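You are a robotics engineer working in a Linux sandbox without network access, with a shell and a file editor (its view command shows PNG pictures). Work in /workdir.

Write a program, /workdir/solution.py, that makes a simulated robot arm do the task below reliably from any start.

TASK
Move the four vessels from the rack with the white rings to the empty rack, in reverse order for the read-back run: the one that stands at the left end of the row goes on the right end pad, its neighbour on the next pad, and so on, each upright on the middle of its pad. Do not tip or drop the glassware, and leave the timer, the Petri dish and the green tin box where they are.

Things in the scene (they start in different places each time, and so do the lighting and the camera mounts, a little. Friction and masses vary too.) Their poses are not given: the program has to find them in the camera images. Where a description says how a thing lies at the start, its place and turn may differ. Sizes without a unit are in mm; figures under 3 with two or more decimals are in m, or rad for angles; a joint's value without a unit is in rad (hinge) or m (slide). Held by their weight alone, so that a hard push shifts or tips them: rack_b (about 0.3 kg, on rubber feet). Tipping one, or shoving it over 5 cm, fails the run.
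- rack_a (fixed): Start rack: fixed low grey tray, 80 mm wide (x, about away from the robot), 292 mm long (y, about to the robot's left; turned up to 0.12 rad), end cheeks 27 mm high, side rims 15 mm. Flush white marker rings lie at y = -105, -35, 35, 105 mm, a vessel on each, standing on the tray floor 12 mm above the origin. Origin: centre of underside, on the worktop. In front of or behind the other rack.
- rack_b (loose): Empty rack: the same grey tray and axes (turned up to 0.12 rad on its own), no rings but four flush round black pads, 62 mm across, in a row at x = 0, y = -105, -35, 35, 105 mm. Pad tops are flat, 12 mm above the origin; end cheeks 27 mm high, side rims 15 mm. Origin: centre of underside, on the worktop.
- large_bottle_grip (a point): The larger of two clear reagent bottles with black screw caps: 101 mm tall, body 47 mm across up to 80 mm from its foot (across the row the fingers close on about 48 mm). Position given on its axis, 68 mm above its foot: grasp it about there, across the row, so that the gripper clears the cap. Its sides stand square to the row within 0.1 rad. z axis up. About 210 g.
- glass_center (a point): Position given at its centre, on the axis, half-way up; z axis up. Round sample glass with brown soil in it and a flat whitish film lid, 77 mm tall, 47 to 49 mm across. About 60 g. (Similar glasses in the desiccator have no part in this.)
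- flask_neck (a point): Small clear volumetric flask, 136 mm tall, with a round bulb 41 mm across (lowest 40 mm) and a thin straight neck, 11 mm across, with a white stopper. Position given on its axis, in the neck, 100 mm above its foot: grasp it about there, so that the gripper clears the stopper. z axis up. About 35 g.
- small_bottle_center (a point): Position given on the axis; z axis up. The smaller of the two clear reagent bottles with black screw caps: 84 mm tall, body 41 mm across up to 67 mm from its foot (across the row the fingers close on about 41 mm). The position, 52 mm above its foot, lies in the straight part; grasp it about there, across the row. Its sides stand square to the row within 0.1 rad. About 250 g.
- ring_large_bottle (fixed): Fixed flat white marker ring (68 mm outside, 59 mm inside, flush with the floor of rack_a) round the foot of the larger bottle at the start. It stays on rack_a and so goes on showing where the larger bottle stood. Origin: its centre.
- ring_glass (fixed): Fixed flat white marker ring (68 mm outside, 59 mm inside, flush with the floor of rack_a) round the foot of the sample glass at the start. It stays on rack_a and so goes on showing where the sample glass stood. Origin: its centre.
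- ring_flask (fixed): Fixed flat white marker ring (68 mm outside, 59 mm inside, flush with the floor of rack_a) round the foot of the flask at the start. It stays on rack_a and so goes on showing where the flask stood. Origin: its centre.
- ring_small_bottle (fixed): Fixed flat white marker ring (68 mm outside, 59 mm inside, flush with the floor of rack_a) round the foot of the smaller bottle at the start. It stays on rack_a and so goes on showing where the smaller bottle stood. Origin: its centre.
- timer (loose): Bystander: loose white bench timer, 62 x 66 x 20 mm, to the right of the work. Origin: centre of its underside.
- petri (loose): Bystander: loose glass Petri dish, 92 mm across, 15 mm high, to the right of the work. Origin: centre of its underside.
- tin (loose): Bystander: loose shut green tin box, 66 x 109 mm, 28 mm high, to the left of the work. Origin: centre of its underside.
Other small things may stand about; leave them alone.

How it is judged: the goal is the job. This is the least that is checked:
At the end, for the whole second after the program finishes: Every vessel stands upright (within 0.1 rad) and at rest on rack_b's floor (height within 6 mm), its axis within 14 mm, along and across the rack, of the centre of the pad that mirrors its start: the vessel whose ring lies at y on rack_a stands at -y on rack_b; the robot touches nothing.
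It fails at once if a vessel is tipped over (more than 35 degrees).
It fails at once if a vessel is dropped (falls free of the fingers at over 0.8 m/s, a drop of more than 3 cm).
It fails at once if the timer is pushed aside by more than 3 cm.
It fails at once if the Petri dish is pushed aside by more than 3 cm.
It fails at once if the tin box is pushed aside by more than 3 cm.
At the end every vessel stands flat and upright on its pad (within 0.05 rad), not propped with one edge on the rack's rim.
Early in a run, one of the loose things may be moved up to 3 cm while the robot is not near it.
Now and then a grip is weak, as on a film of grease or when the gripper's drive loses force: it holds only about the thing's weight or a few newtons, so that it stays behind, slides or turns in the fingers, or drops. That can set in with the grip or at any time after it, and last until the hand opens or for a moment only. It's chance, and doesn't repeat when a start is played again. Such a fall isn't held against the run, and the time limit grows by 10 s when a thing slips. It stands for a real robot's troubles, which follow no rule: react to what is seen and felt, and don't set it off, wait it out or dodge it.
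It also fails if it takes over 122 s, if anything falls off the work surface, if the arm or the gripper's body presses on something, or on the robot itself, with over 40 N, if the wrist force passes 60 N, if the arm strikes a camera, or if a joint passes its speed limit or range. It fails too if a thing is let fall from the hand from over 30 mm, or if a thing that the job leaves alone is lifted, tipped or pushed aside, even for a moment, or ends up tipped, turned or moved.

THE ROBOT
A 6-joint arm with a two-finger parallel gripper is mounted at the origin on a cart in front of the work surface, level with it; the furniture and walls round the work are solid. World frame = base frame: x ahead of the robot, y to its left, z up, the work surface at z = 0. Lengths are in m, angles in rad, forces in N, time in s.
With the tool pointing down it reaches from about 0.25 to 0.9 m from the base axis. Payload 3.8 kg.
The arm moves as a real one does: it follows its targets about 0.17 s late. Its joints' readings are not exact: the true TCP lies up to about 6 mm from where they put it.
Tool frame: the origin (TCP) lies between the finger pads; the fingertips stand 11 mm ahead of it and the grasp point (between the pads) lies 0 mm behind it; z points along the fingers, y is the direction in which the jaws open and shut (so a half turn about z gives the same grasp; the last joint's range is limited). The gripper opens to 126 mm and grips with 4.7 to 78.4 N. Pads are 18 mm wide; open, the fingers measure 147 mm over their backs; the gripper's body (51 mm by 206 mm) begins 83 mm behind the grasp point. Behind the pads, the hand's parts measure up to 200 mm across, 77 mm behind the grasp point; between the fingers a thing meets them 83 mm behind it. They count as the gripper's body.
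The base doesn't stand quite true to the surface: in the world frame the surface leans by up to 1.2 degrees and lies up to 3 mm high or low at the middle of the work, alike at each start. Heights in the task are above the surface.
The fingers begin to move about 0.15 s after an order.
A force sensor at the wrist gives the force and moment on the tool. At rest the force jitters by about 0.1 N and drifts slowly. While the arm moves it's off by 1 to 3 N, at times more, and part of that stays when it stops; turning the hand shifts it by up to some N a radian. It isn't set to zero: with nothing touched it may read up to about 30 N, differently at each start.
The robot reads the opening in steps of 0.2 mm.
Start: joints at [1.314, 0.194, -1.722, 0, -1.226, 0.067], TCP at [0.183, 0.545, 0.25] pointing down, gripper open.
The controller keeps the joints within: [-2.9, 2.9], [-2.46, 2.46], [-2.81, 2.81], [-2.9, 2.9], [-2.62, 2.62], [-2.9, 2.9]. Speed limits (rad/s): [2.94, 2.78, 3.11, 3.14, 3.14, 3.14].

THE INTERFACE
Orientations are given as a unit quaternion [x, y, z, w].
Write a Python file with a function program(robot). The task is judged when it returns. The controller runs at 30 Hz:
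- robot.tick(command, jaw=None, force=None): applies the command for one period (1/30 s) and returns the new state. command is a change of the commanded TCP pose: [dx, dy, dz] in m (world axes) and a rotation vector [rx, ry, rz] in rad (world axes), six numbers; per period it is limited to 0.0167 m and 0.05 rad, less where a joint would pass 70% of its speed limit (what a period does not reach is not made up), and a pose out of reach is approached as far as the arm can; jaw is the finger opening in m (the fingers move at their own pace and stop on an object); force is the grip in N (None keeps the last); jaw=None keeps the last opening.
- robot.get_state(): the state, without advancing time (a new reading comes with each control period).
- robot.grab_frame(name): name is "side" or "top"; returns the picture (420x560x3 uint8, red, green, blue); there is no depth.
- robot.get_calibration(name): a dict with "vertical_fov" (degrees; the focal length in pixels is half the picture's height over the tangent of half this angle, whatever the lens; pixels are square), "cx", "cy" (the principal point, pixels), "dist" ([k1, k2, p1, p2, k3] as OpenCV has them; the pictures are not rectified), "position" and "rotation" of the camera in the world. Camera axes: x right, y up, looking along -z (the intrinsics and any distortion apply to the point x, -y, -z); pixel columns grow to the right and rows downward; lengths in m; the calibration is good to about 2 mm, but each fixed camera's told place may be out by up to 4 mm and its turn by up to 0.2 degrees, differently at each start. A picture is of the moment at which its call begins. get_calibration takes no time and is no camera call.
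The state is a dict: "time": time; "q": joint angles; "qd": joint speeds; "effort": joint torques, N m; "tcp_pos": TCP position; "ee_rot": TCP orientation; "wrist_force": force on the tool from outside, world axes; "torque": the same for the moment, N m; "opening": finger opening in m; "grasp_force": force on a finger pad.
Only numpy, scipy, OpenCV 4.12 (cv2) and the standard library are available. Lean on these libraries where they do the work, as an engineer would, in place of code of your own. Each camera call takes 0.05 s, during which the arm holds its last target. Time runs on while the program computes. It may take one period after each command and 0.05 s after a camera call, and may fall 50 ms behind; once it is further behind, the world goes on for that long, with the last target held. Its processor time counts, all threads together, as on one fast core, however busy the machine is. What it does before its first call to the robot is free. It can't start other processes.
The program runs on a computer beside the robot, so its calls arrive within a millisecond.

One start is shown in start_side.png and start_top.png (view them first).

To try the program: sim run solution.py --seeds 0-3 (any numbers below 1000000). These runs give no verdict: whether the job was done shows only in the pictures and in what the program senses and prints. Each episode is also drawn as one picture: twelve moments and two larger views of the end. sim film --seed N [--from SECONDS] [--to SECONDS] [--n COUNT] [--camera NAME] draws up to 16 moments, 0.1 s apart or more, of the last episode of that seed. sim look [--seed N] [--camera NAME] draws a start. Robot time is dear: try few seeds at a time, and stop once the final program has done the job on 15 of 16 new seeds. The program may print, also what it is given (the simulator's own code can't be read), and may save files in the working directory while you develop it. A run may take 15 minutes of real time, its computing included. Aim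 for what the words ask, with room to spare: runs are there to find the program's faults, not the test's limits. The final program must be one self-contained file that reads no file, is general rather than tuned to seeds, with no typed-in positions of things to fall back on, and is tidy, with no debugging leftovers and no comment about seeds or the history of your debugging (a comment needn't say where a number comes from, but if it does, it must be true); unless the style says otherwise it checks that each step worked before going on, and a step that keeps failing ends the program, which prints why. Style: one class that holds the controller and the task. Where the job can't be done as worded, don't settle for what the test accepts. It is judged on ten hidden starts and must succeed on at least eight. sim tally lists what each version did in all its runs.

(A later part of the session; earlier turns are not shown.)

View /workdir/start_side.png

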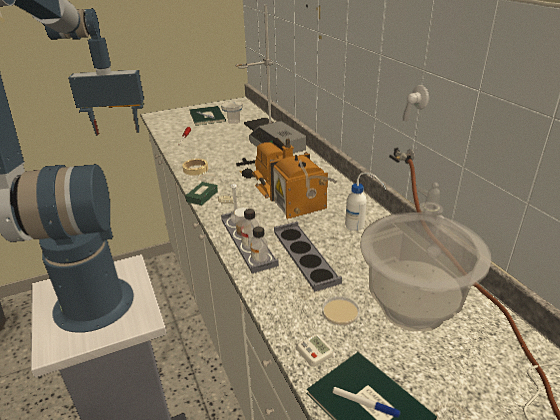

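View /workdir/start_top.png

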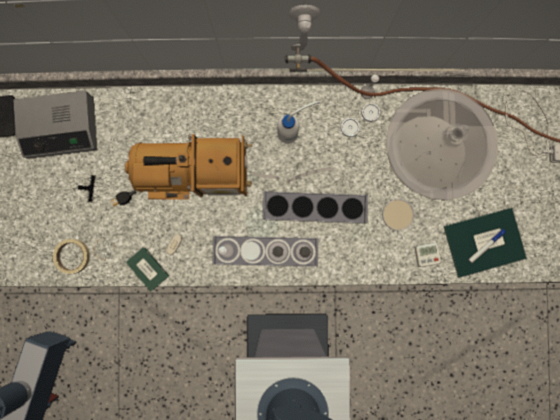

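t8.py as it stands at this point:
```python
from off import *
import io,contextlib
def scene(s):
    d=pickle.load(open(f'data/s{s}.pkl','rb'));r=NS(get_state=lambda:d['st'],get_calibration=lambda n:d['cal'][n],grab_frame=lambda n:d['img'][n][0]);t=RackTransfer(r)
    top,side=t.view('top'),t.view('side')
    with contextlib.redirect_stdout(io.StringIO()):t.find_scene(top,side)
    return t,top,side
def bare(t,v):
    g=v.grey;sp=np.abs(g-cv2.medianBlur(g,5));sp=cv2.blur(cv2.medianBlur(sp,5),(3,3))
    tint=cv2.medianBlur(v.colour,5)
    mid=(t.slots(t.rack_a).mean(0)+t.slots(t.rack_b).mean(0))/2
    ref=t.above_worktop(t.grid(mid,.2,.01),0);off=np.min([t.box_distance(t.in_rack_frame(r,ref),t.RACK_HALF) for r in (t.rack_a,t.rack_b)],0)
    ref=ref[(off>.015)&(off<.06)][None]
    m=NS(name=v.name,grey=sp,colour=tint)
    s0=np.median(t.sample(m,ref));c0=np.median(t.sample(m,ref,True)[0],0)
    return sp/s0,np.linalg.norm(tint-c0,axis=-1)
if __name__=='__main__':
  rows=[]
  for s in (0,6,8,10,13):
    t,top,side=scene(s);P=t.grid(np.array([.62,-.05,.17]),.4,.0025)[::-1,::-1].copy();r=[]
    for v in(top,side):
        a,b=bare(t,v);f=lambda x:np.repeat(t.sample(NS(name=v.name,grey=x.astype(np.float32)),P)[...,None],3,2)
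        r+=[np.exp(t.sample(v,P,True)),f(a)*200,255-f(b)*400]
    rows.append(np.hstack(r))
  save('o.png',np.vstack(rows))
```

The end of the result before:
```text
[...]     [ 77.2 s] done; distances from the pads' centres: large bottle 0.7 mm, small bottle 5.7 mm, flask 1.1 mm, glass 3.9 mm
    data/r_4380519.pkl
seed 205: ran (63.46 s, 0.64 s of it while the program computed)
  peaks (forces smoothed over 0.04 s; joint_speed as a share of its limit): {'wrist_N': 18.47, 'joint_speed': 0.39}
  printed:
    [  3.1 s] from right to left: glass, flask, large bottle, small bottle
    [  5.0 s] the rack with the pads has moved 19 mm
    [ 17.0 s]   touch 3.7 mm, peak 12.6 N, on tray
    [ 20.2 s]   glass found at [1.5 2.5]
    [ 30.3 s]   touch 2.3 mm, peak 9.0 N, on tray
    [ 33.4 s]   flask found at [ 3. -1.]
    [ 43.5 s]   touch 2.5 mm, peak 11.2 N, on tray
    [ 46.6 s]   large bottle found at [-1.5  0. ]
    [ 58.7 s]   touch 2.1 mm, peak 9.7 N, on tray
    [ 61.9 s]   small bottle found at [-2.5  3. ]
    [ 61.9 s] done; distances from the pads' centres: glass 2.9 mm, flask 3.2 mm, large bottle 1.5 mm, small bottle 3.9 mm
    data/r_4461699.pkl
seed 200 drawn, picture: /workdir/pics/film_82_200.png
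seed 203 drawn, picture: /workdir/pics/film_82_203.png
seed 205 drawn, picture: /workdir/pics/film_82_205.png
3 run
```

```bash
cd /workdir && cat > t18.py <<'E'
from t8 import *
from scipy.spatial.transform import Rotation as R
rows=[]
for f in ('4650977','4380519'):
    d,t,view=opened('data/r_%s.pkl'%f)
    with contextlib.redirect_stdout(io.StringIO()):t.find_scene(view(0),view(1))
    t.rack_b=d['b'];print(t.normal,t.level,d['b'],t.slots(d['b'])*1000,[(v.name,v.colour) for v in t.vessels])
    ks=[k for k,(n,st,_) in enumerate(d['frames']) if n=='top' and st['tcp_pos'][0]<.29 and k>1];r=[]
    for k in ks[:1]+ks[-4:]:
        c=t.project('top',t.slots(t.rack_b).mean(0)).astype(int)
        im=np.exp(view(k).colour)[c[1]-32:c[1]+24,c[0]-60:c[0]+60]-12
        r.append(cv2.resize(im,None,fx=6,fy=6,interpolation=cv2.INTER_CUBIC).clip(0,255))
    rows.append(np.vstack(r))
save('o2.png',np.hstack(rows))
for st in d['log']:
    if 28.4<st['time']<29.9 or 39.9<st['time']<41:
            M=R.from_quat(st['ee_rot']).as_matrix();a=M[:,1]
            print('%.2f'%st['time'],(np.array(st['tcp_pos'])*1000).round(1),'%.2f'%np.arctan2(a[1],a[0]),M[:2,2].round(2),np.array(st['wrist_force']).round(1),np.array(st['torque']).round(2))
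E
python3 t18.py
```

View /workdir/o2.png

```text
[ 0.01 -0.01  1.  ] 0.007018687979017398 [ 0.68 -0.03 -0.02] [[ 674.35 -133.61   10.62]
 [ 675.62  -63.62   10.97]
 [ 676.89    6.37   11.32]
 [ 678.16   76.36   11.67]] [('flask', array([5.37, 5.41, 5.45], dtype=float32)), ('large bottle', array([4.44, 4.44, 4.45], dtype=float32)), ('glass', array([5.37, 5.41, 5.45], dtype=float32)), ('small bottle', array([4.46, 4.46, 4.48], dtype=float32))]
[ 0.01 -0.01  1.  ] 0.007794243711044376 [ 0.7  -0.07 -0.01] [[ 703.15 -179.16    8.39]
 [ 704.09 -109.17    8.74]
 [ 705.04  -39.17    9.08]
 [ 705.98   30.82    9.43]] [('large bottle', array([4.42, 4.43, 4.42], dtype=float32)), ('small bottle', array([4.43, 4.44, 4.43], dtype=float32)), ('flask', array([5.34, 5.39, 5.41], dtype=float32)), ('glass', array([5.34, 5.39, 5.41], dtype=float32))]
28.43 [656.6 -38.   78.1] -0.01 [-0.  0.] [-10.9  20.1   4. ] [-0.62 -0.21 -0.36]
28.47 [656.6 -38.   78.1] -0.01 [-0.  0.] [-10.9  20.1   3.8] [-0.63 -0.21 -0.39]
28.50 [656.6 -38.   78.1] -0.01 [-0.  0.] [-11.   20.1   3.9] [-0.65 -0.23 -0.37]
28.53 [656.6 -38.   78.1] -0.01 [-0.  0.] [-11.   20.3   3.9] [-0.62 -0.22 -0.35]
28.57 [656.6 -38.   78.1] -0.01 [-0.  0.] [-10.9  20.2   4. ] [-0.65 -0.23 -0.35]
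28.60 [656.7 -38.   78.2] -0.01 [-0.  0.] [-11.4  20.3   3.4] [-0.62 -0.17 -0.35]
28.68 [658.3 -38.   78.7] -0.01 [-0.  0.] [-11.1  20.6   3.8] [-0.63 -0.15 -0.37]
28.72 [659.5 -38.   78.9] -0.01 [0. 0.] [-10.6  20.3   4. ] [-0.66 -0.21 -0.38]
28.75 [660.8 -38.   79. ] -0.01 [0. 0.] [-11.1  20.2   4.2] [-0.64 -0.15 -0.36]
28.83 [665.9 -38.   79. ] -0.01 [0. 0.] [-11.   20.3   3.9] [-0.64 -0.19 -0.35]
28.87 [668.4 -38.   78.9] -0.01 [0. 0.] [-10.1  20.1   3.8] [-0.62 -0.26 -0.37]
28.90 [670.7 -38.   78.7] -0.02 [0. 0.] [-10.5  19.8   3.7] [-0.62 -0.22 -0.36]
28.98 [676.  -38.   78.3] -0.04 [0. 0.] [-10.4  20.2   3.7] [-0.64 -0.24 -0.37]
29.02 [678.  -38.   78.1] -0.05 [0. 0.] [-10.8  19.9   3.8] [-0.63 -0.27 -0.37]
29.05 [679.7 -38.   77.9] -0.06 [0. 0.] [-11.   20.4   4.1] [-0.65 -0.2  -0.34]
29.13 [684.1 -38.   77.7] -0.08 [-0.  0.] [-11.1  19.8   4. ] [-0.63 -0.21 -0.34]
29.17 [686.2 -38.   77.7] -0.09 [-0.  0.] [-10.6  20.4   4.6] [-0.62 -0.25 -0.36]
29.20 [688.2 -38.3  77.8] -0.09 [0. 0.] [-11.1  20.8   4.9] [-0.65 -0.21 -0.32]
29.28 [693.1 -38.5  77.8] -0.08 [-0.  0.] [-10.9  20.9   4.3] [-0.61 -0.23 -0.35]
29.32 [695.1 -38.5  77.8] -0.07 [0. 0.] [-10.6  20.7   4.2] [-0.62 -0.24 -0.34]
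29.35 [695.9 -38.7  77.8] -0.06 [-0.  0.] [-27.1   9.    9.5] [-1.6   0.88 -1.16]
29.38 [695.4 -39.4  77.4] -0.05 [-0.01 -0.  ] [-38.5   0.8  12.7] [-2.5   1.82 -1.83]
29.42 [694.9 -39.8  76.9] -0.04 [-0.01 -0.  ] [-42.1  -4.   12.3] [-2.95  2.14 -2.13]
29.45 [694.5 -39.8  76.4] -0.04 [-0.01 -0.  ] [-29.9   3.7   1.6] [-2.3   1.87 -1.62]
29.48 [693.9 -39.6  75.9] -0.03 [-0.01 -0.  ] [-14.6  17.7   5.9] [-0.92  0.05 -0.53]
29.52 [693.5 -39.6  75. ] -0.02 [-0.01 -0.  ] [-10.3  20.5   3.1] [-0.63 -0.31 -0.36]
29.55 [692.5 -39.5  74.6] -0.02 [-0.01 -0.  ] [-10.1  20.3   3.9] [-0.59 -0.33 -0.34]
29.58 [691.  -39.6  74.2] -0.02 [-0.01 -0.  ] [-11.6  19.4   2.8] [-0.67 -0.19 -0.36]
29.62 [689.7 -39.5  74.2] -0.02 [-0.01 -0.  ] [-11.2  20.    3.3] [-0.61 -0.19 -0.36]
29.65 [688.7 -39.5  74.3] -0.01 [-0.01 -0.  ] [-11.   20.2   3.5] [-0.63 -0.17 -0.37]
29.68 [688.1 -39.5  74.6] -0.01 [-0.01 -0.  ] [-11.3  20.5   3.7] [-0.63 -0.18 -0.35]
29.72 [687.7 -39.5  75.1] -0.01 [-0.01 -0.  ] [-11.2  20.2   3.5] [-0.61 -0.16 -0.36]
29.75 [687.6 -39.6  75.7] -0.01 [-0.01 -0.  ] [-11.   20.1   3.7] [-0.64 -0.18 -0.36]
29.78 [687.7 -39.6  76.2] -0.01 [-0. -0.] [-10.8  20.1   4.1] [-0.61 -0.19 -0.38]
29.82 [687.8 -39.5  76.7] -0.01 [-0. -0.] [-10.8  20.6   4.1] [-0.62 -0.2  -0.36]
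29.85 [688.  -39.5  77.1] -0.01 [-0. -0.] [-10.9  20.1   4.2] [-0.63 -0.2  -0.35]
29.88 [688.2 -39.6  77.3] -0.01 [-0. -0.] [-10.5  20.3   4.6] [-0.62 -0.26 -0.37]
39.93 [692.2 -44.6  73.2] -0.01 [-0.    0.12] [-11.3  20.1   3.8] [-0.87 -0.2  -0.4 ]
39.97 [692.4 -44.6  74. ] -0.01 [-0.    0.12] [-11.4  20.    3.7] [-0.87 -0.19 -0.4 ]
40.00 [692.8 -44.6  74.7] -0.01 [-0.    0.12] [-10.9  20.    4.4] [-0.87 -0.2  -0.41]
40.03 [693.2 -44.7  75.3] -0.01 [-0.    0.12] [-11.   20.2   4.7] [-0.89 -0.21 -0.4 ]
40.07 [693.7 -44.7  75.9] -0.01 [-0.    0.12] [-10.6  20.3   4.5] [-0.87 -0.22 -0.41]
40.25 [694.9 -44.7  77.2] -0.01 [0.   0.12] [-10.7  20.5   3.9] [-0.88 -0.21 -0.41]
40.28 [695.  -44.8  77.2] -0.01 [0.   0.12] [-10.7  20.4   3.8] [-0.87 -0.21 -0.42]
40.32 [695.  -44.8  77.3] -0.01 [0.   0.12] [-10.9  20.2   4.1] [-0.88 -0.21 -0.4 ]
40.35 [695.1 -44.8  77.4] -0.01 [0.   0.12] [-10.9  20.1   4.1] [-0.88 -0.22 -0.4 ]
40.38 [695.1 -44.7  77.4] -0.01 [0.   0.12] [-10.7  20.3   4.1] [-0.87 -0.2  -0.41]
40.42 [695.2 -44.8  77.5] -0.01 [0.   0.12] [-11.1  20.1   3.7] [-0.88 -0.19 -0.41]
40.50 [696.5 -43.8  78.8] -0.01 [0.   0.12] [-11.7  20.4   3.9] [-0.88 -0.17 -0.41]
40.53 [697.6 -43.3  79.7] -0.01 [0.   0.12] [-11.5  20.1   4.3] [-0.89 -0.17 -0.42]
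40.57 [699.  -42.6  80.8] -0.01 [0.01 0.12] [-11.3  20.    3.9] [-0.91 -0.16 -0.4 ]
40.65 [702.9 -40.6  83.4] -0.02 [0.01 0.12] [-29.1  11.2  10.9] [-1.64  1.24 -0.75]
40.68 [702.6 -40.5  83.4] -0.02 [0.   0.12] [-29.6   7.6  10.5] [-2.03  1.33 -1.04]
40.72 [702.4 -40.5  83. ] -0.02 [0.   0.12] [-28.3  10.9   8.9] [-1.68  1.19 -0.73]
40.75 [702.3 -40.4  82.8] -0.02 [0.   0.12] [-21.   14.4   0.4] [-1.62  1.25 -0.62]
40.78 [702.3 -40.4  82.8] -0.01 [0.   0.12] [-27.3  15.8   4.2] [-1.33  1.57 -0.26]
40.82 [702.3 -40.4  82.8] -0.02 [0.   0.12] [-23.6  15.7   6.8] [-1.26  0.89 -0.43]
40.85 [702.2 -40.4  82.7] -0.02 [0.   0.12] [-16.1  15.4   5.6] [-1.33  0.25 -0.65]
40.88 [702.  -40.3  82.5] -0.01 [0.   0.12] [-13.8  17.8   4.2] [-1.12  0.13 -0.54]
40.92 [701.9 -40.3  82.4] -0.01 [0.   0.12] [-12.9  19.    4.3] [-0.99 -0.02 -0.46]
40.95 [701.7 -40.3  82.3] -0.01 [0.   0.12] [-11.1  19.5   4.1] [-0.9  -0.18 -0.42]
40.98 [701.4 -40.3  82.1] -0.01 [0.   0.12] [-10.4  20.6   4.1] [-0.85 -0.23 -0.43]
```

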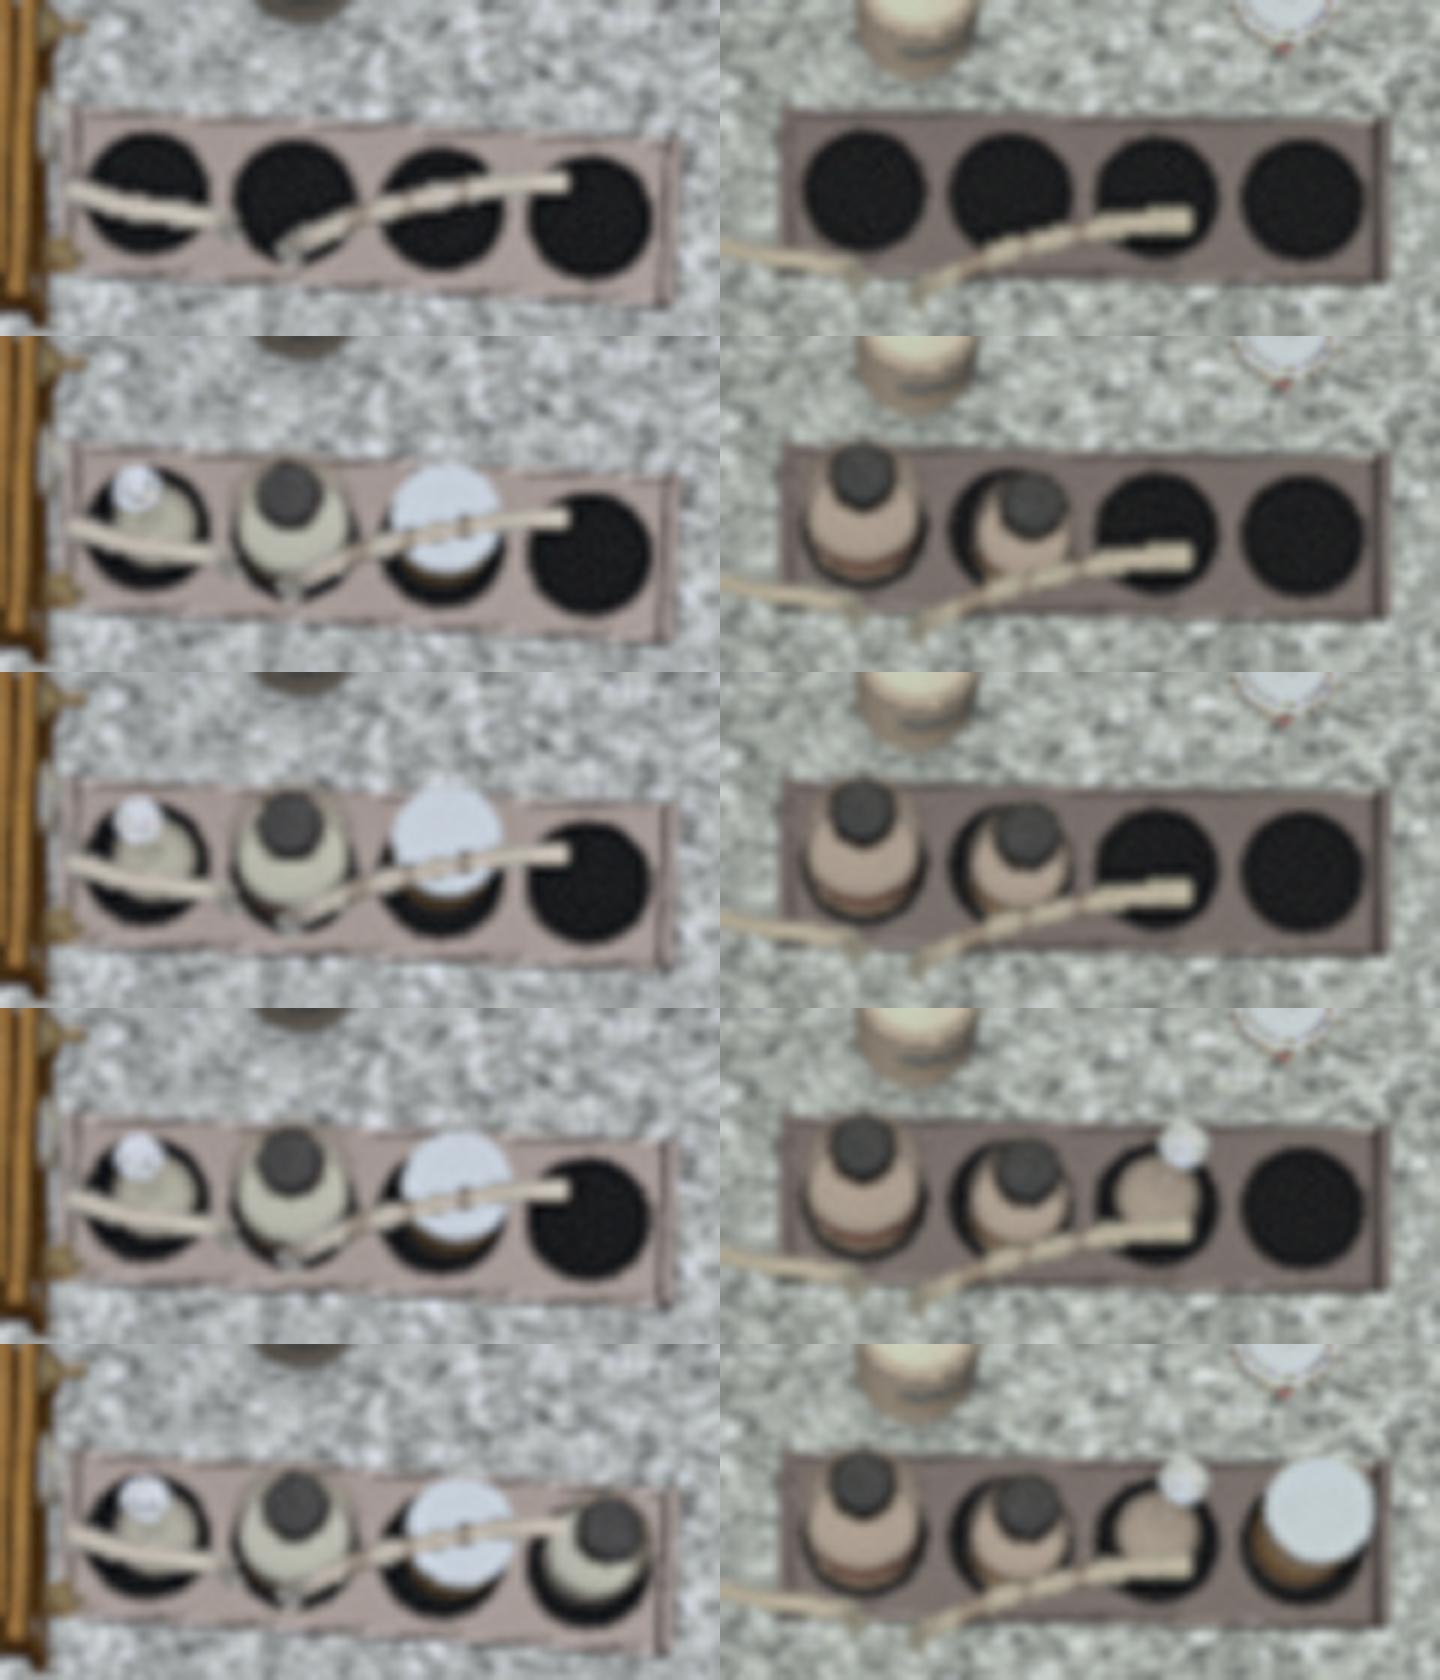

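```bash
cd /workdir && cat h5.py h6.py; cat > t19.py <<'E'
from t8 import *
d=pickle.load(open('data/s8.pkl','rb'));r=[]
for s in (8,0):
    t,top,side=scene(s);r0=[]
    for z in (.0,.10,.14,.16,.18):
        P=t.grid(np.array([.80,-.01,z]),.07,.0005)[::-1,::-1].copy()
        im=np.exp(t.sample(top,P,True)).copy()
        for x,y in((.800,-.018),(.806,-.026),(.787,.007)):cv2.circle(im,(int((.06-y)/.0005),int((.87-x)/.0005)),3,(255,0,0),-1)
        r0.append(im)
    c=np.array([.79,0,.12]);k=np.arange(-.14,.1405,.001)
    P=c-k[:,None,None]*t.UP+k[:,None]*t.sideways(c);im=np.exp(t.sample(side,P,True)).copy()
    for z in (0,.05,.1,.15,.2):cv2.line(im,(0,int((.26-z)*1000)),(30,int((.26-z)*1000)),(255,0,0))
    r0.append(im);r.append(np.hstack(r0))
save('o2.png',np.vstack(r))
E
python3 t19.py
```

View /workdir/o2.png

```text
def program(robot):
    t=RackTransfer(robot)
    t.move(np.array([.64,.007,.19]),0.,jaw=.02);t.move(np.array([.64,.007,.068]),speed=.15);t.settle();f=t.wait(.2)
    while t.target[0]<.72:
        t.tick(t.target+[.0005,0,0])
        d=t.state['wrist_force']-f
        if np.linalg.norm(d)>2.5: break
    print(t.state['tcp_pos'],d);t.move(t.target-[.02,0,0])
def program(robot):
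    t=RackTransfer(robot)
    top, side = t.view("top"), t.view("side")
    t.register_cameras();t.find_scene(top,side)
    for v in t.vessels[:2]:
        t.move(np.r_[v.foot[:2],.19],t.rack_a[2]-.78,jaw=.085,force=5);t.move(v.foot+[0,0,v.grasp],speed=.15)
        for a in (-.78,-.6,-.45,-.3,-.15,0):
            t.move(t.target,t.rack_a[2]+a,force=5);t.wait(.2);t.ease_jaws(.036);t.wait(.3);o=t.state['opening'];t.wait(.4,force=16,jaw=0.)
            print(v.name,a,round(o*1000,1),round(t.state['opening']*1000,1));t.wait(.35,jaw=.085)
        t.move(np.r_[v.foot[:2],.19])
```

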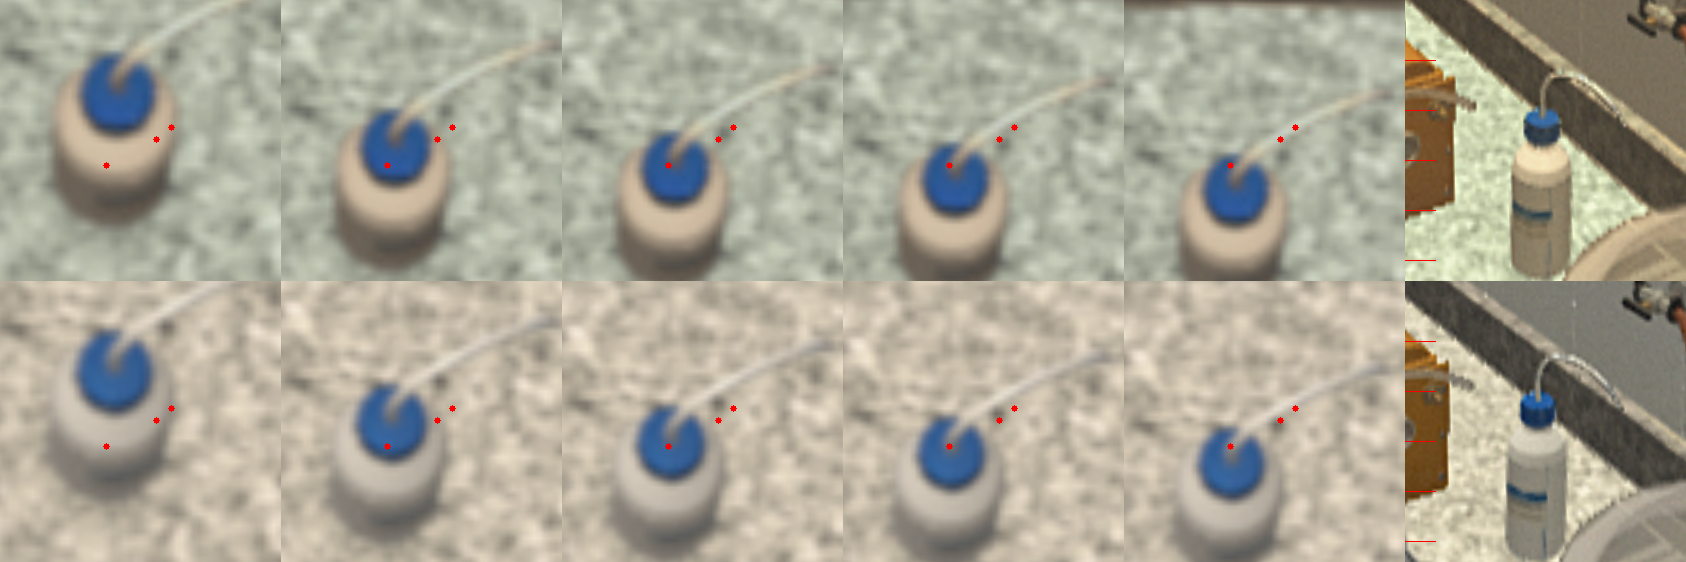

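```bash
cd /workdir && cat > t20.py <<'E'
from t8 import *
def spout(t,top):
    P=t.grid(t.MAP_CENTRE,t.MAP_REACH,t.MAP_STEP);col=cv2.medianBlur(top.colour,5)
    cap=t.above_worktop(P,.14);T=t.sample(NS(name='top',colour=col),cap,True);T=T-np.median(T[90:130,90:130],(0,1))
    m=cv2.erode(np.uint8(T@[-1,0,1]>.5),np.ones((3,3)))>0
    c=np.median(cap[m],0);c[2]+=.035
    a=np.radians(np.arange(0,360,3));rays=c+np.linspace(.025,.075,26)[:,None]*np.c_[np.cos(a),np.sin(a),0*a][:,None]
    g=t.sample(top,rays);s=np.percentile(g,20,1);k=s.argmax();far=np.abs((a-a[k]+np.pi)%(2*np.pi)-np.pi)>.3
    s2=np.abs(np.diff(g,axis=1)).mean(1);k2=s2.argmin();s3=s-3*s2;k3=s3.argmax()
    return c*1000,m.sum(),np.degrees(a[k]),s[k]-s[far].max(),np.degrees(a[k2]),np.degrees(a[k3]),s3[k3]-s3[far].max()
for s in [*range(16),102,104,107]:
    t,top,side=scene(s);print(s,*[np.round(x,2) for x in spout(t,top)])
d,t,view=opened('data/r_4650977.pkl')
with contextlib.redirect_stdout(io.StringIO()):t.find_scene(view(0),view(1))
t.rack_b=d['b'];v=t.vessels[2]
ks=[k for k,(n,st,_) in enumerate(d['frames']) if n=='top' and st['tcp_pos'][0]<.29 and k>1]
top,side=view(ks[-4]),view(ks[-4]+1);v.foot=t.pad(v)
G=t.grid(v.foot,.02,.004)
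print(t.top_score(top,v,G.reshape(-1,3)).reshape(11,11)[::-1,::-1]);print(t.side_score(side,v,G.reshape(-1,3)).reshape(11,11)[::-1,::-1])
for r in(.007,.021,.028):print(t.around(top,v.foot+v.head_z*t.normal,r,True).T)
E
python3 t20.py
```

```text
0 [786.     8.   169.32] 17 42.0 0.0 81.0 99.0 0.0
1 [782.    12.   165.05] 18 42.0 0.01 81.0 243.0 0.0
2 [786.     8.   175.21] 18 102.0 0.0 84.0 102.0 0.0
3 [786.    4.  169.4] 19 45.0 0.0 84.0 84.0 0.0
4 [782.     8.   164.61] 15 45.0 0.02 84.0 312.0 0.0
5 [782.     6.   174.27] 14 45.0 0.03 84.0 240.0 0.0
6 [782.     4.   177.32] 9 45.0 0.03 240.0 312.0 0.0
7 [782.     6.   172.68] 18 45.0 0.02 84.0 255.0 0.0
8 [782.     4.   171.92] 15 45.0 0.01 84.0 102.0 0.0
9 [790.     8.   172.79] 18 306.0 0.0 309.0 306.0 0.02
10 [782.     8.   174.13] 16 42.0 0.01 81.0 243.0 0.0
11 [778.    4.  177.1] 19 45.0 0.0 102.0 105.0 0.0
12 [786.     8.   169.97] 19 45.0 0.01 102.0 105.0 0.0
13 [790.     8.   174.01] 10 42.0 0.02 84.0 312.0 0.0
14 [782.    12.   163.99] 15 42.0 0.01 312.0 312.0 0.0
15 [786.     8.   168.12] 11 45.0 0.0 309.0 306.0 0.0
102 [786.     8.   177.32] 14 42.0 0.01 81.0 81.0 0.0
104 [778.     6.   170.62] 18 45.0 0.01 84.0 102.0 0.0
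107 [782.     4.   171.37] 15 45.0 0.01 309.0 306.0 0.0
[[ 0.06  0.2   0.23  0.25  0.31  0.27  0.2   0.17  0.12  0.02 -0.05]
 [ 0.17  0.24  0.25  0.3   0.41  0.37  0.27  0.2   0.15  0.07  0.03]
 [ 0.16  0.23  0.27  0.39  0.41  0.4   0.33  0.25  0.14  0.1   0.04]
 [ 0.1   0.2   0.29  0.34  0.33  0.36  0.34  0.3   0.2   0.09  0.04]
 [ 0.13  0.26  0.31  0.34  0.4   0.4   0.36  0.25  0.17  0.07  0.03]
 [ 0.13  0.2   0.25  0.39  0.49  0.48  0.38  0.23  0.13  0.08  0.04]
 [ 0.1   0.15  0.16  0.29  0.39  0.35  0.24  0.16  0.09  0.04  0.03]
 [ 0.06  0.1   0.1   0.17  0.17  0.15  0.12  0.16  0.08 -0.01  0.  ]
 [ 0.    0.04  0.05  0.14  0.14  0.1   0.1   0.17  0.05 -0.    0.  ]
 [-0.02  0.01  0.01  0.06  0.14  0.1   0.05  0.07  0.07  0.02  0.  ]
 [-0.06  0.01  0.01  0.03  0.07  0.05  0.03  0.04  0.04 -0.   -0.07]]
[[ 0.31  0.64  0.81  0.61  0.32  0.02 -0.16 -0.25 -0.24 -0.35 -0.31]
 [ 0.56  0.72  0.84  0.6   0.52  0.17 -0.12 -0.38 -0.27 -0.25 -0.2 ]
 [ 0.69  0.92  0.84  0.65  0.47  0.13 -0.17 -0.08 -0.06 -0.16 -0.14]
 [ 0.84  0.97  0.85  0.6   0.42  0.01 -0.17 -0.16 -0.09 -0.11 -0.08]
 [ 0.95  0.97  0.89  0.6   0.39 -0.15 -0.09 -0.1  -0.05 -0.02 -0.05]
 [ 0.96  0.93  0.83  0.52 -0.01 -0.16  0.01 -0.02  0.03 -0.08 -0.04]
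 [ 0.68  0.71  0.6   0.26 -0.13 -0.05 -0.05 -0.02  0.06  0.02 -0.04]
 [ 0.63  0.52  0.46 -0.   -0.09  0.04  0.06  0.06  0.04 -0.01  0.01]
 [ 0.46  0.48  0.29 -0.03  0.04  0.05  0.13  0.15  0.08  0.01 -0.01]
 [ 0.35  0.36  0.13  0.02  0.09  0.14  0.1   0.11  0.1   0.06  0.04]
 [ 0.32  0.27  0.07  0.11  0.06  0.14  0.16  0.12  0.05 -0.   -0.02]]
[[5.35 5.35 5.34 5.35 5.35 5.35 5.34 5.31 5.28 5.25 5.26 5.28 5.27 5.24 5.18 5.14 5.09 5.06 5.18 5.27 5.33 5.34 5.35 5.35]
 [5.39 5.39 5.39 5.39 5.39 5.39 5.38 5.34 5.29 5.23 5.23 5.25 5.24 5.21 5.14 5.09 5.06 5.05 5.21 5.31 5.38 5.39 5.4  5.39]
 [5.44 5.44 5.44 5.44 5.44 5.43 5.42 5.37 5.3  5.21 5.2  5.21 5.2  5.17 5.08 5.02 5.01 5.03 5.24 5.36 5.43 5.44 5.45 5.44]]
[[5.33 5.31 5.33 5.33 5.35 5.35 5.35 5.27 5.14 5.24 5.35 5.35 5.35 5.35 5.34 5.33 5.29 5.25 5.25 5.3  5.3  5.31 5.28 5.31]
 [5.37 5.35 5.38 5.37 5.39 5.39 5.4  5.31 5.1  5.24 5.39 5.39 5.39 5.39 5.38 5.37 5.33 5.23 5.22 5.32 5.32 5.35 5.31 5.35]
 [5.41 5.39 5.42 5.41 5.44 5.44 5.45 5.35 5.03 5.25 5.44 5.44 5.44 5.44 5.43 5.42 5.38 5.2  5.19 5.35 5.36 5.38 5.35 5.39]]
[[5.26 5.24 5.17 5.18 5.18 5.19 4.96 4.87 5.26 4.72 4.85 4.8  4.75 4.64 4.43 4.05 4.56 5.11 5.25 5.16 5.17 5.08 5.08 5.19]
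 [5.28 5.26 5.16 5.13 5.13 5.15 4.93 4.87 5.23 4.7  4.83 4.77 4.72 4.58 4.38 4.07 4.54 5.09 5.21 5.1  5.1  5.03 5.09 5.21]
 [5.29 5.28 5.16 5.11 5.13 5.15 4.95 4.86 5.16 4.67 4.81 4.75 4.68 4.5  4.34 4.11 4.55 5.05 5.17 5.08 5.08 5.   5.09 5.21]]
```

```bash
cd /workdir && cat > t20.py <<'E'
from t8 import *
def cap(t,top):
    P=t.grid(t.MAP_CENTRE,t.MAP_REACH,t.MAP_STEP);col=cv2.medianBlur(top.colour,5)
    cap=t.above_worktop(P,.14);T=t.sample(NS(name='top',colour=col),cap,True);T=T-np.median(T[90:130,90:130],(0,1))
    m=cv2.erode(np.uint8(T@[-1,0,1]>.5),np.ones((3,3)))>0
    return np.median(cap[m],0)
def spout(t,top,side):
    c=cap(t,top)
    a=np.radians(np.arange(0,360,4));D=np.c_[np.cos(a),np.sin(a),0*a][:,None];N=np.c_[-np.sin(a),np.cos(a),0*a][:,None]
    rays=c+np.linspace(.022,.065,22)[:,None]*D+.035*t.UP
    o=[]
    far=lambda k:np.abs((a-a[k]+np.pi)%(2*np.pi)-np.pi)>.35
    # top: a thin smooth bright line, any small sideways offset
    R=[]
    for off in (-.003,0,.003):
        p=rays+off*N;g=t.sample(top,p);R.append((g-np.maximum(t.sample(top,p+.005*N),t.sample(top,p-.005*N))).mean(1)-g.std(1))
    s1=np.max(R,0)
    lines=NS(name='side',grey=cv2.morphologyEx(side.grey,cv2.MORPH_TOPHAT,np.ones((5,5))))
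    s2=np.max([np.percentile(t.sample(lines,rays+dz*t.UP),30,1) for dz in np.arange(-.012,.0121,.002)],0)
    for s in(s1,s2,s1+s2):
        k=s.argmax();o+=[np.degrees(a[k]),s[k]-s[far(k)].max()]
    return o
ims=[]
for s in [*range(16),102,104,107]:
    t,top,side=scene(s);print(s,np.array(spout(t,top,side)))
    c=cap(t,top);P=t.grid(c+[.02,-.03,.035],.07,.001)[::-1,::-1].copy();k=np.arange(-.07,.0705,.001)
    Q=c+[.02,-.03,.02]-k[:,None,None]*t.UP+k[:,None]*t.sideways(c)
    ims.append(np.hstack([np.exp(t.sample(top,P,True)),np.exp(t.sample(side,Q,True))]))
ims.append(ims[0]*0)
save('o2.png',cv2.resize(np.vstack([np.hstack(ims[k:k+4]) for k in range(0,20,4)]),None,fx=1.5,fy=1.5))
E
python3 t20.py
```

View /workdir/o2.png

```text
0 [308.     0.   236.     0.4  236.     0.26]
1 [356.     0.02  36.     0.16  36.     0.14]
2 [308.     0.03  48.     0.03  48.     0.23]
3 [304.     0.04 240.     0.14 240.     0.04]
4 [304.     0.    40.     0.21  40.     0.22]
5 [ 0.    0.01 44.    0.11 44.    0.16]
6 [ 0.    0.02 40.    0.2  40.    0.2 ]
7 [304.     0.   300.     0.03 304.     0.1 ]
8 [ 0.    0.02 40.    0.26 40.    0.27]
9 [304.     0.04 232.     0.34 232.     0.26]
10 [356.     0.01 240.     0.34 240.     0.31]
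11 [356.     0.01 244.     0.3  244.     0.29]
12 [304.     0.04 236.     0.22 236.     0.19]
13 [304.     0.03 236.     0.52 236.     0.43]
14 [308.     0.01  44.     0.06  44.     0.1 ]
15 [304.     0.02 240.     0.07 240.     0.01]
102 [356.     0.01 244.     0.2  244.     0.13]
104 [356.     0.02  40.     0.09  40.     0.11]
107 [304.     0.07 232.     0.5  232.     0.43]
```

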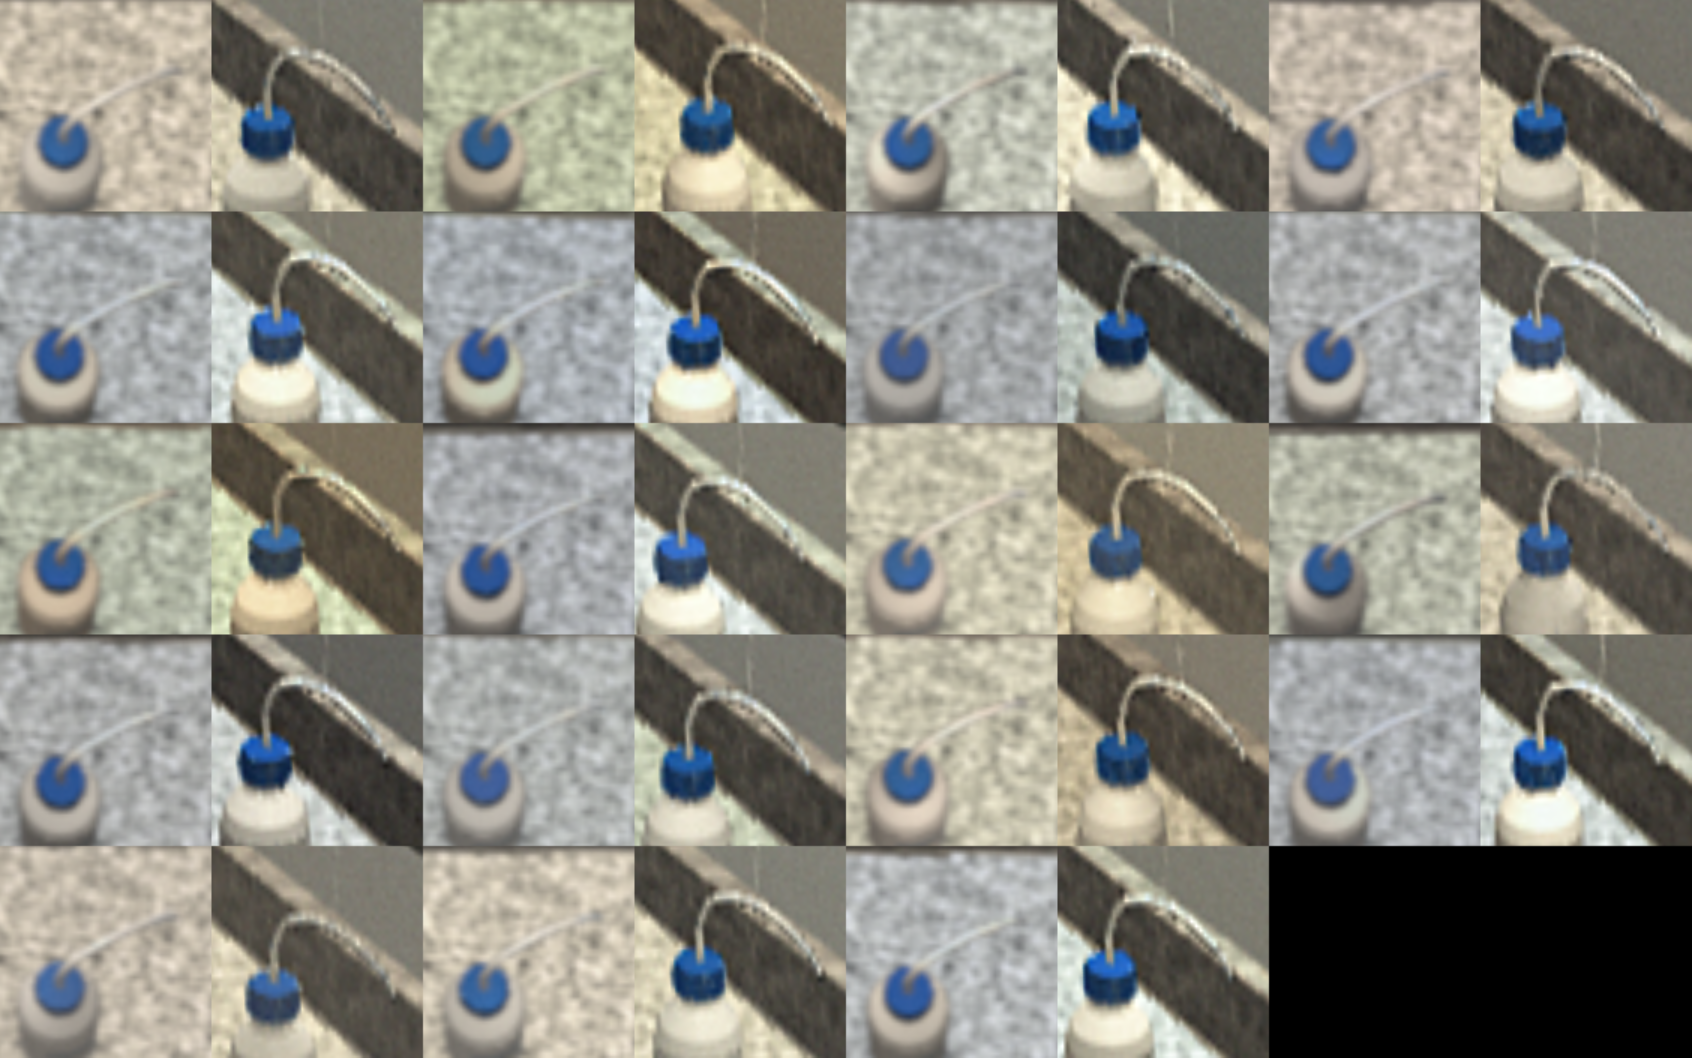

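```bash
cd /workdir && python3 - <<'E'
s=open('t20.py').read()
i=s.index("    # top: a thin");j=s.index("ims=[]")
s=s[:i]+'''    S=[]
    for r1,w in((.075,.004),(.085,.004),(.085,.006)):
        p=c+.03*t.UP+np.arange(.025,r1,.002)[:,None,None]*D[:,None]+np.arange(-w,w+.001,.002)[:,None]*N[:,None]
        g=t.sample(top,p);along,across=(np.abs(np.diff(g,axis=k)).mean((1,2)) for k in(1,2));S.append(across/along)
    for s in S:
        k=s.argmax();o+=[np.degrees(a[k]),s[k],s[far(k)].max()]
    return o
'''+s[j:]
open('t20.py','w').write(s)
E
python3 t20.py
```

```text
0 [312.     1.93   1.8  312.     1.91   1.64 304.     1.9    1.52]
1 [312.     1.94   1.81 304.     1.95   1.6  304.     1.96   1.51]
2 [ 80.     2.13   1.94 312.     1.84   1.66 304.     1.74   1.56]
3 [ 80.     1.98   1.9  304.     1.85   1.58 304.     1.75   1.52]
4 [304.     2.33   1.73 304.     2.33   1.64 304.     2.21   1.5 ]
5 [312.     2.41   2.   312.     2.27   1.67 308.     2.01   1.58]
6 [312.     2.4    1.99 312.     2.23   1.67 308.     2.03   1.52]
7 [304.     2.54   1.8  304.     2.55   1.62 304.     2.43   1.54]
8 [312.     2.58   1.83 312.     2.35   1.61 308.     2.06   1.58]
9 [308.     2.9    1.85 308.     2.53   1.43 304.     2.27   1.52]
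10 [312.     1.96   1.77 312.     1.88   1.61 304.     1.78   1.49]
11 [308.     2.74   1.67 308.     2.28   1.5  304.     2.18   1.46]
12 [308.     2.86   1.84 308.     2.49   1.45 304.     2.13   1.5 ]
13 [312.     2.09   1.93 312.     2.     1.6  304.     1.81   1.47]
14 [312.     2.11   1.85 312.     2.02   1.55 312.     1.88   1.45]
15 [308.     2.64   1.9  308.     2.49   1.47 308.     2.25   1.45]
102 [ 76.     1.95   1.87 308.     1.79   1.71 304.     1.9    1.67]
104 [308.     2.15   1.96 312.     2.     1.66 308.     1.9    1.5 ]
107 [308.     2.56   1.9  308.     2.38   1.5  308.     2.2    1.53]
```

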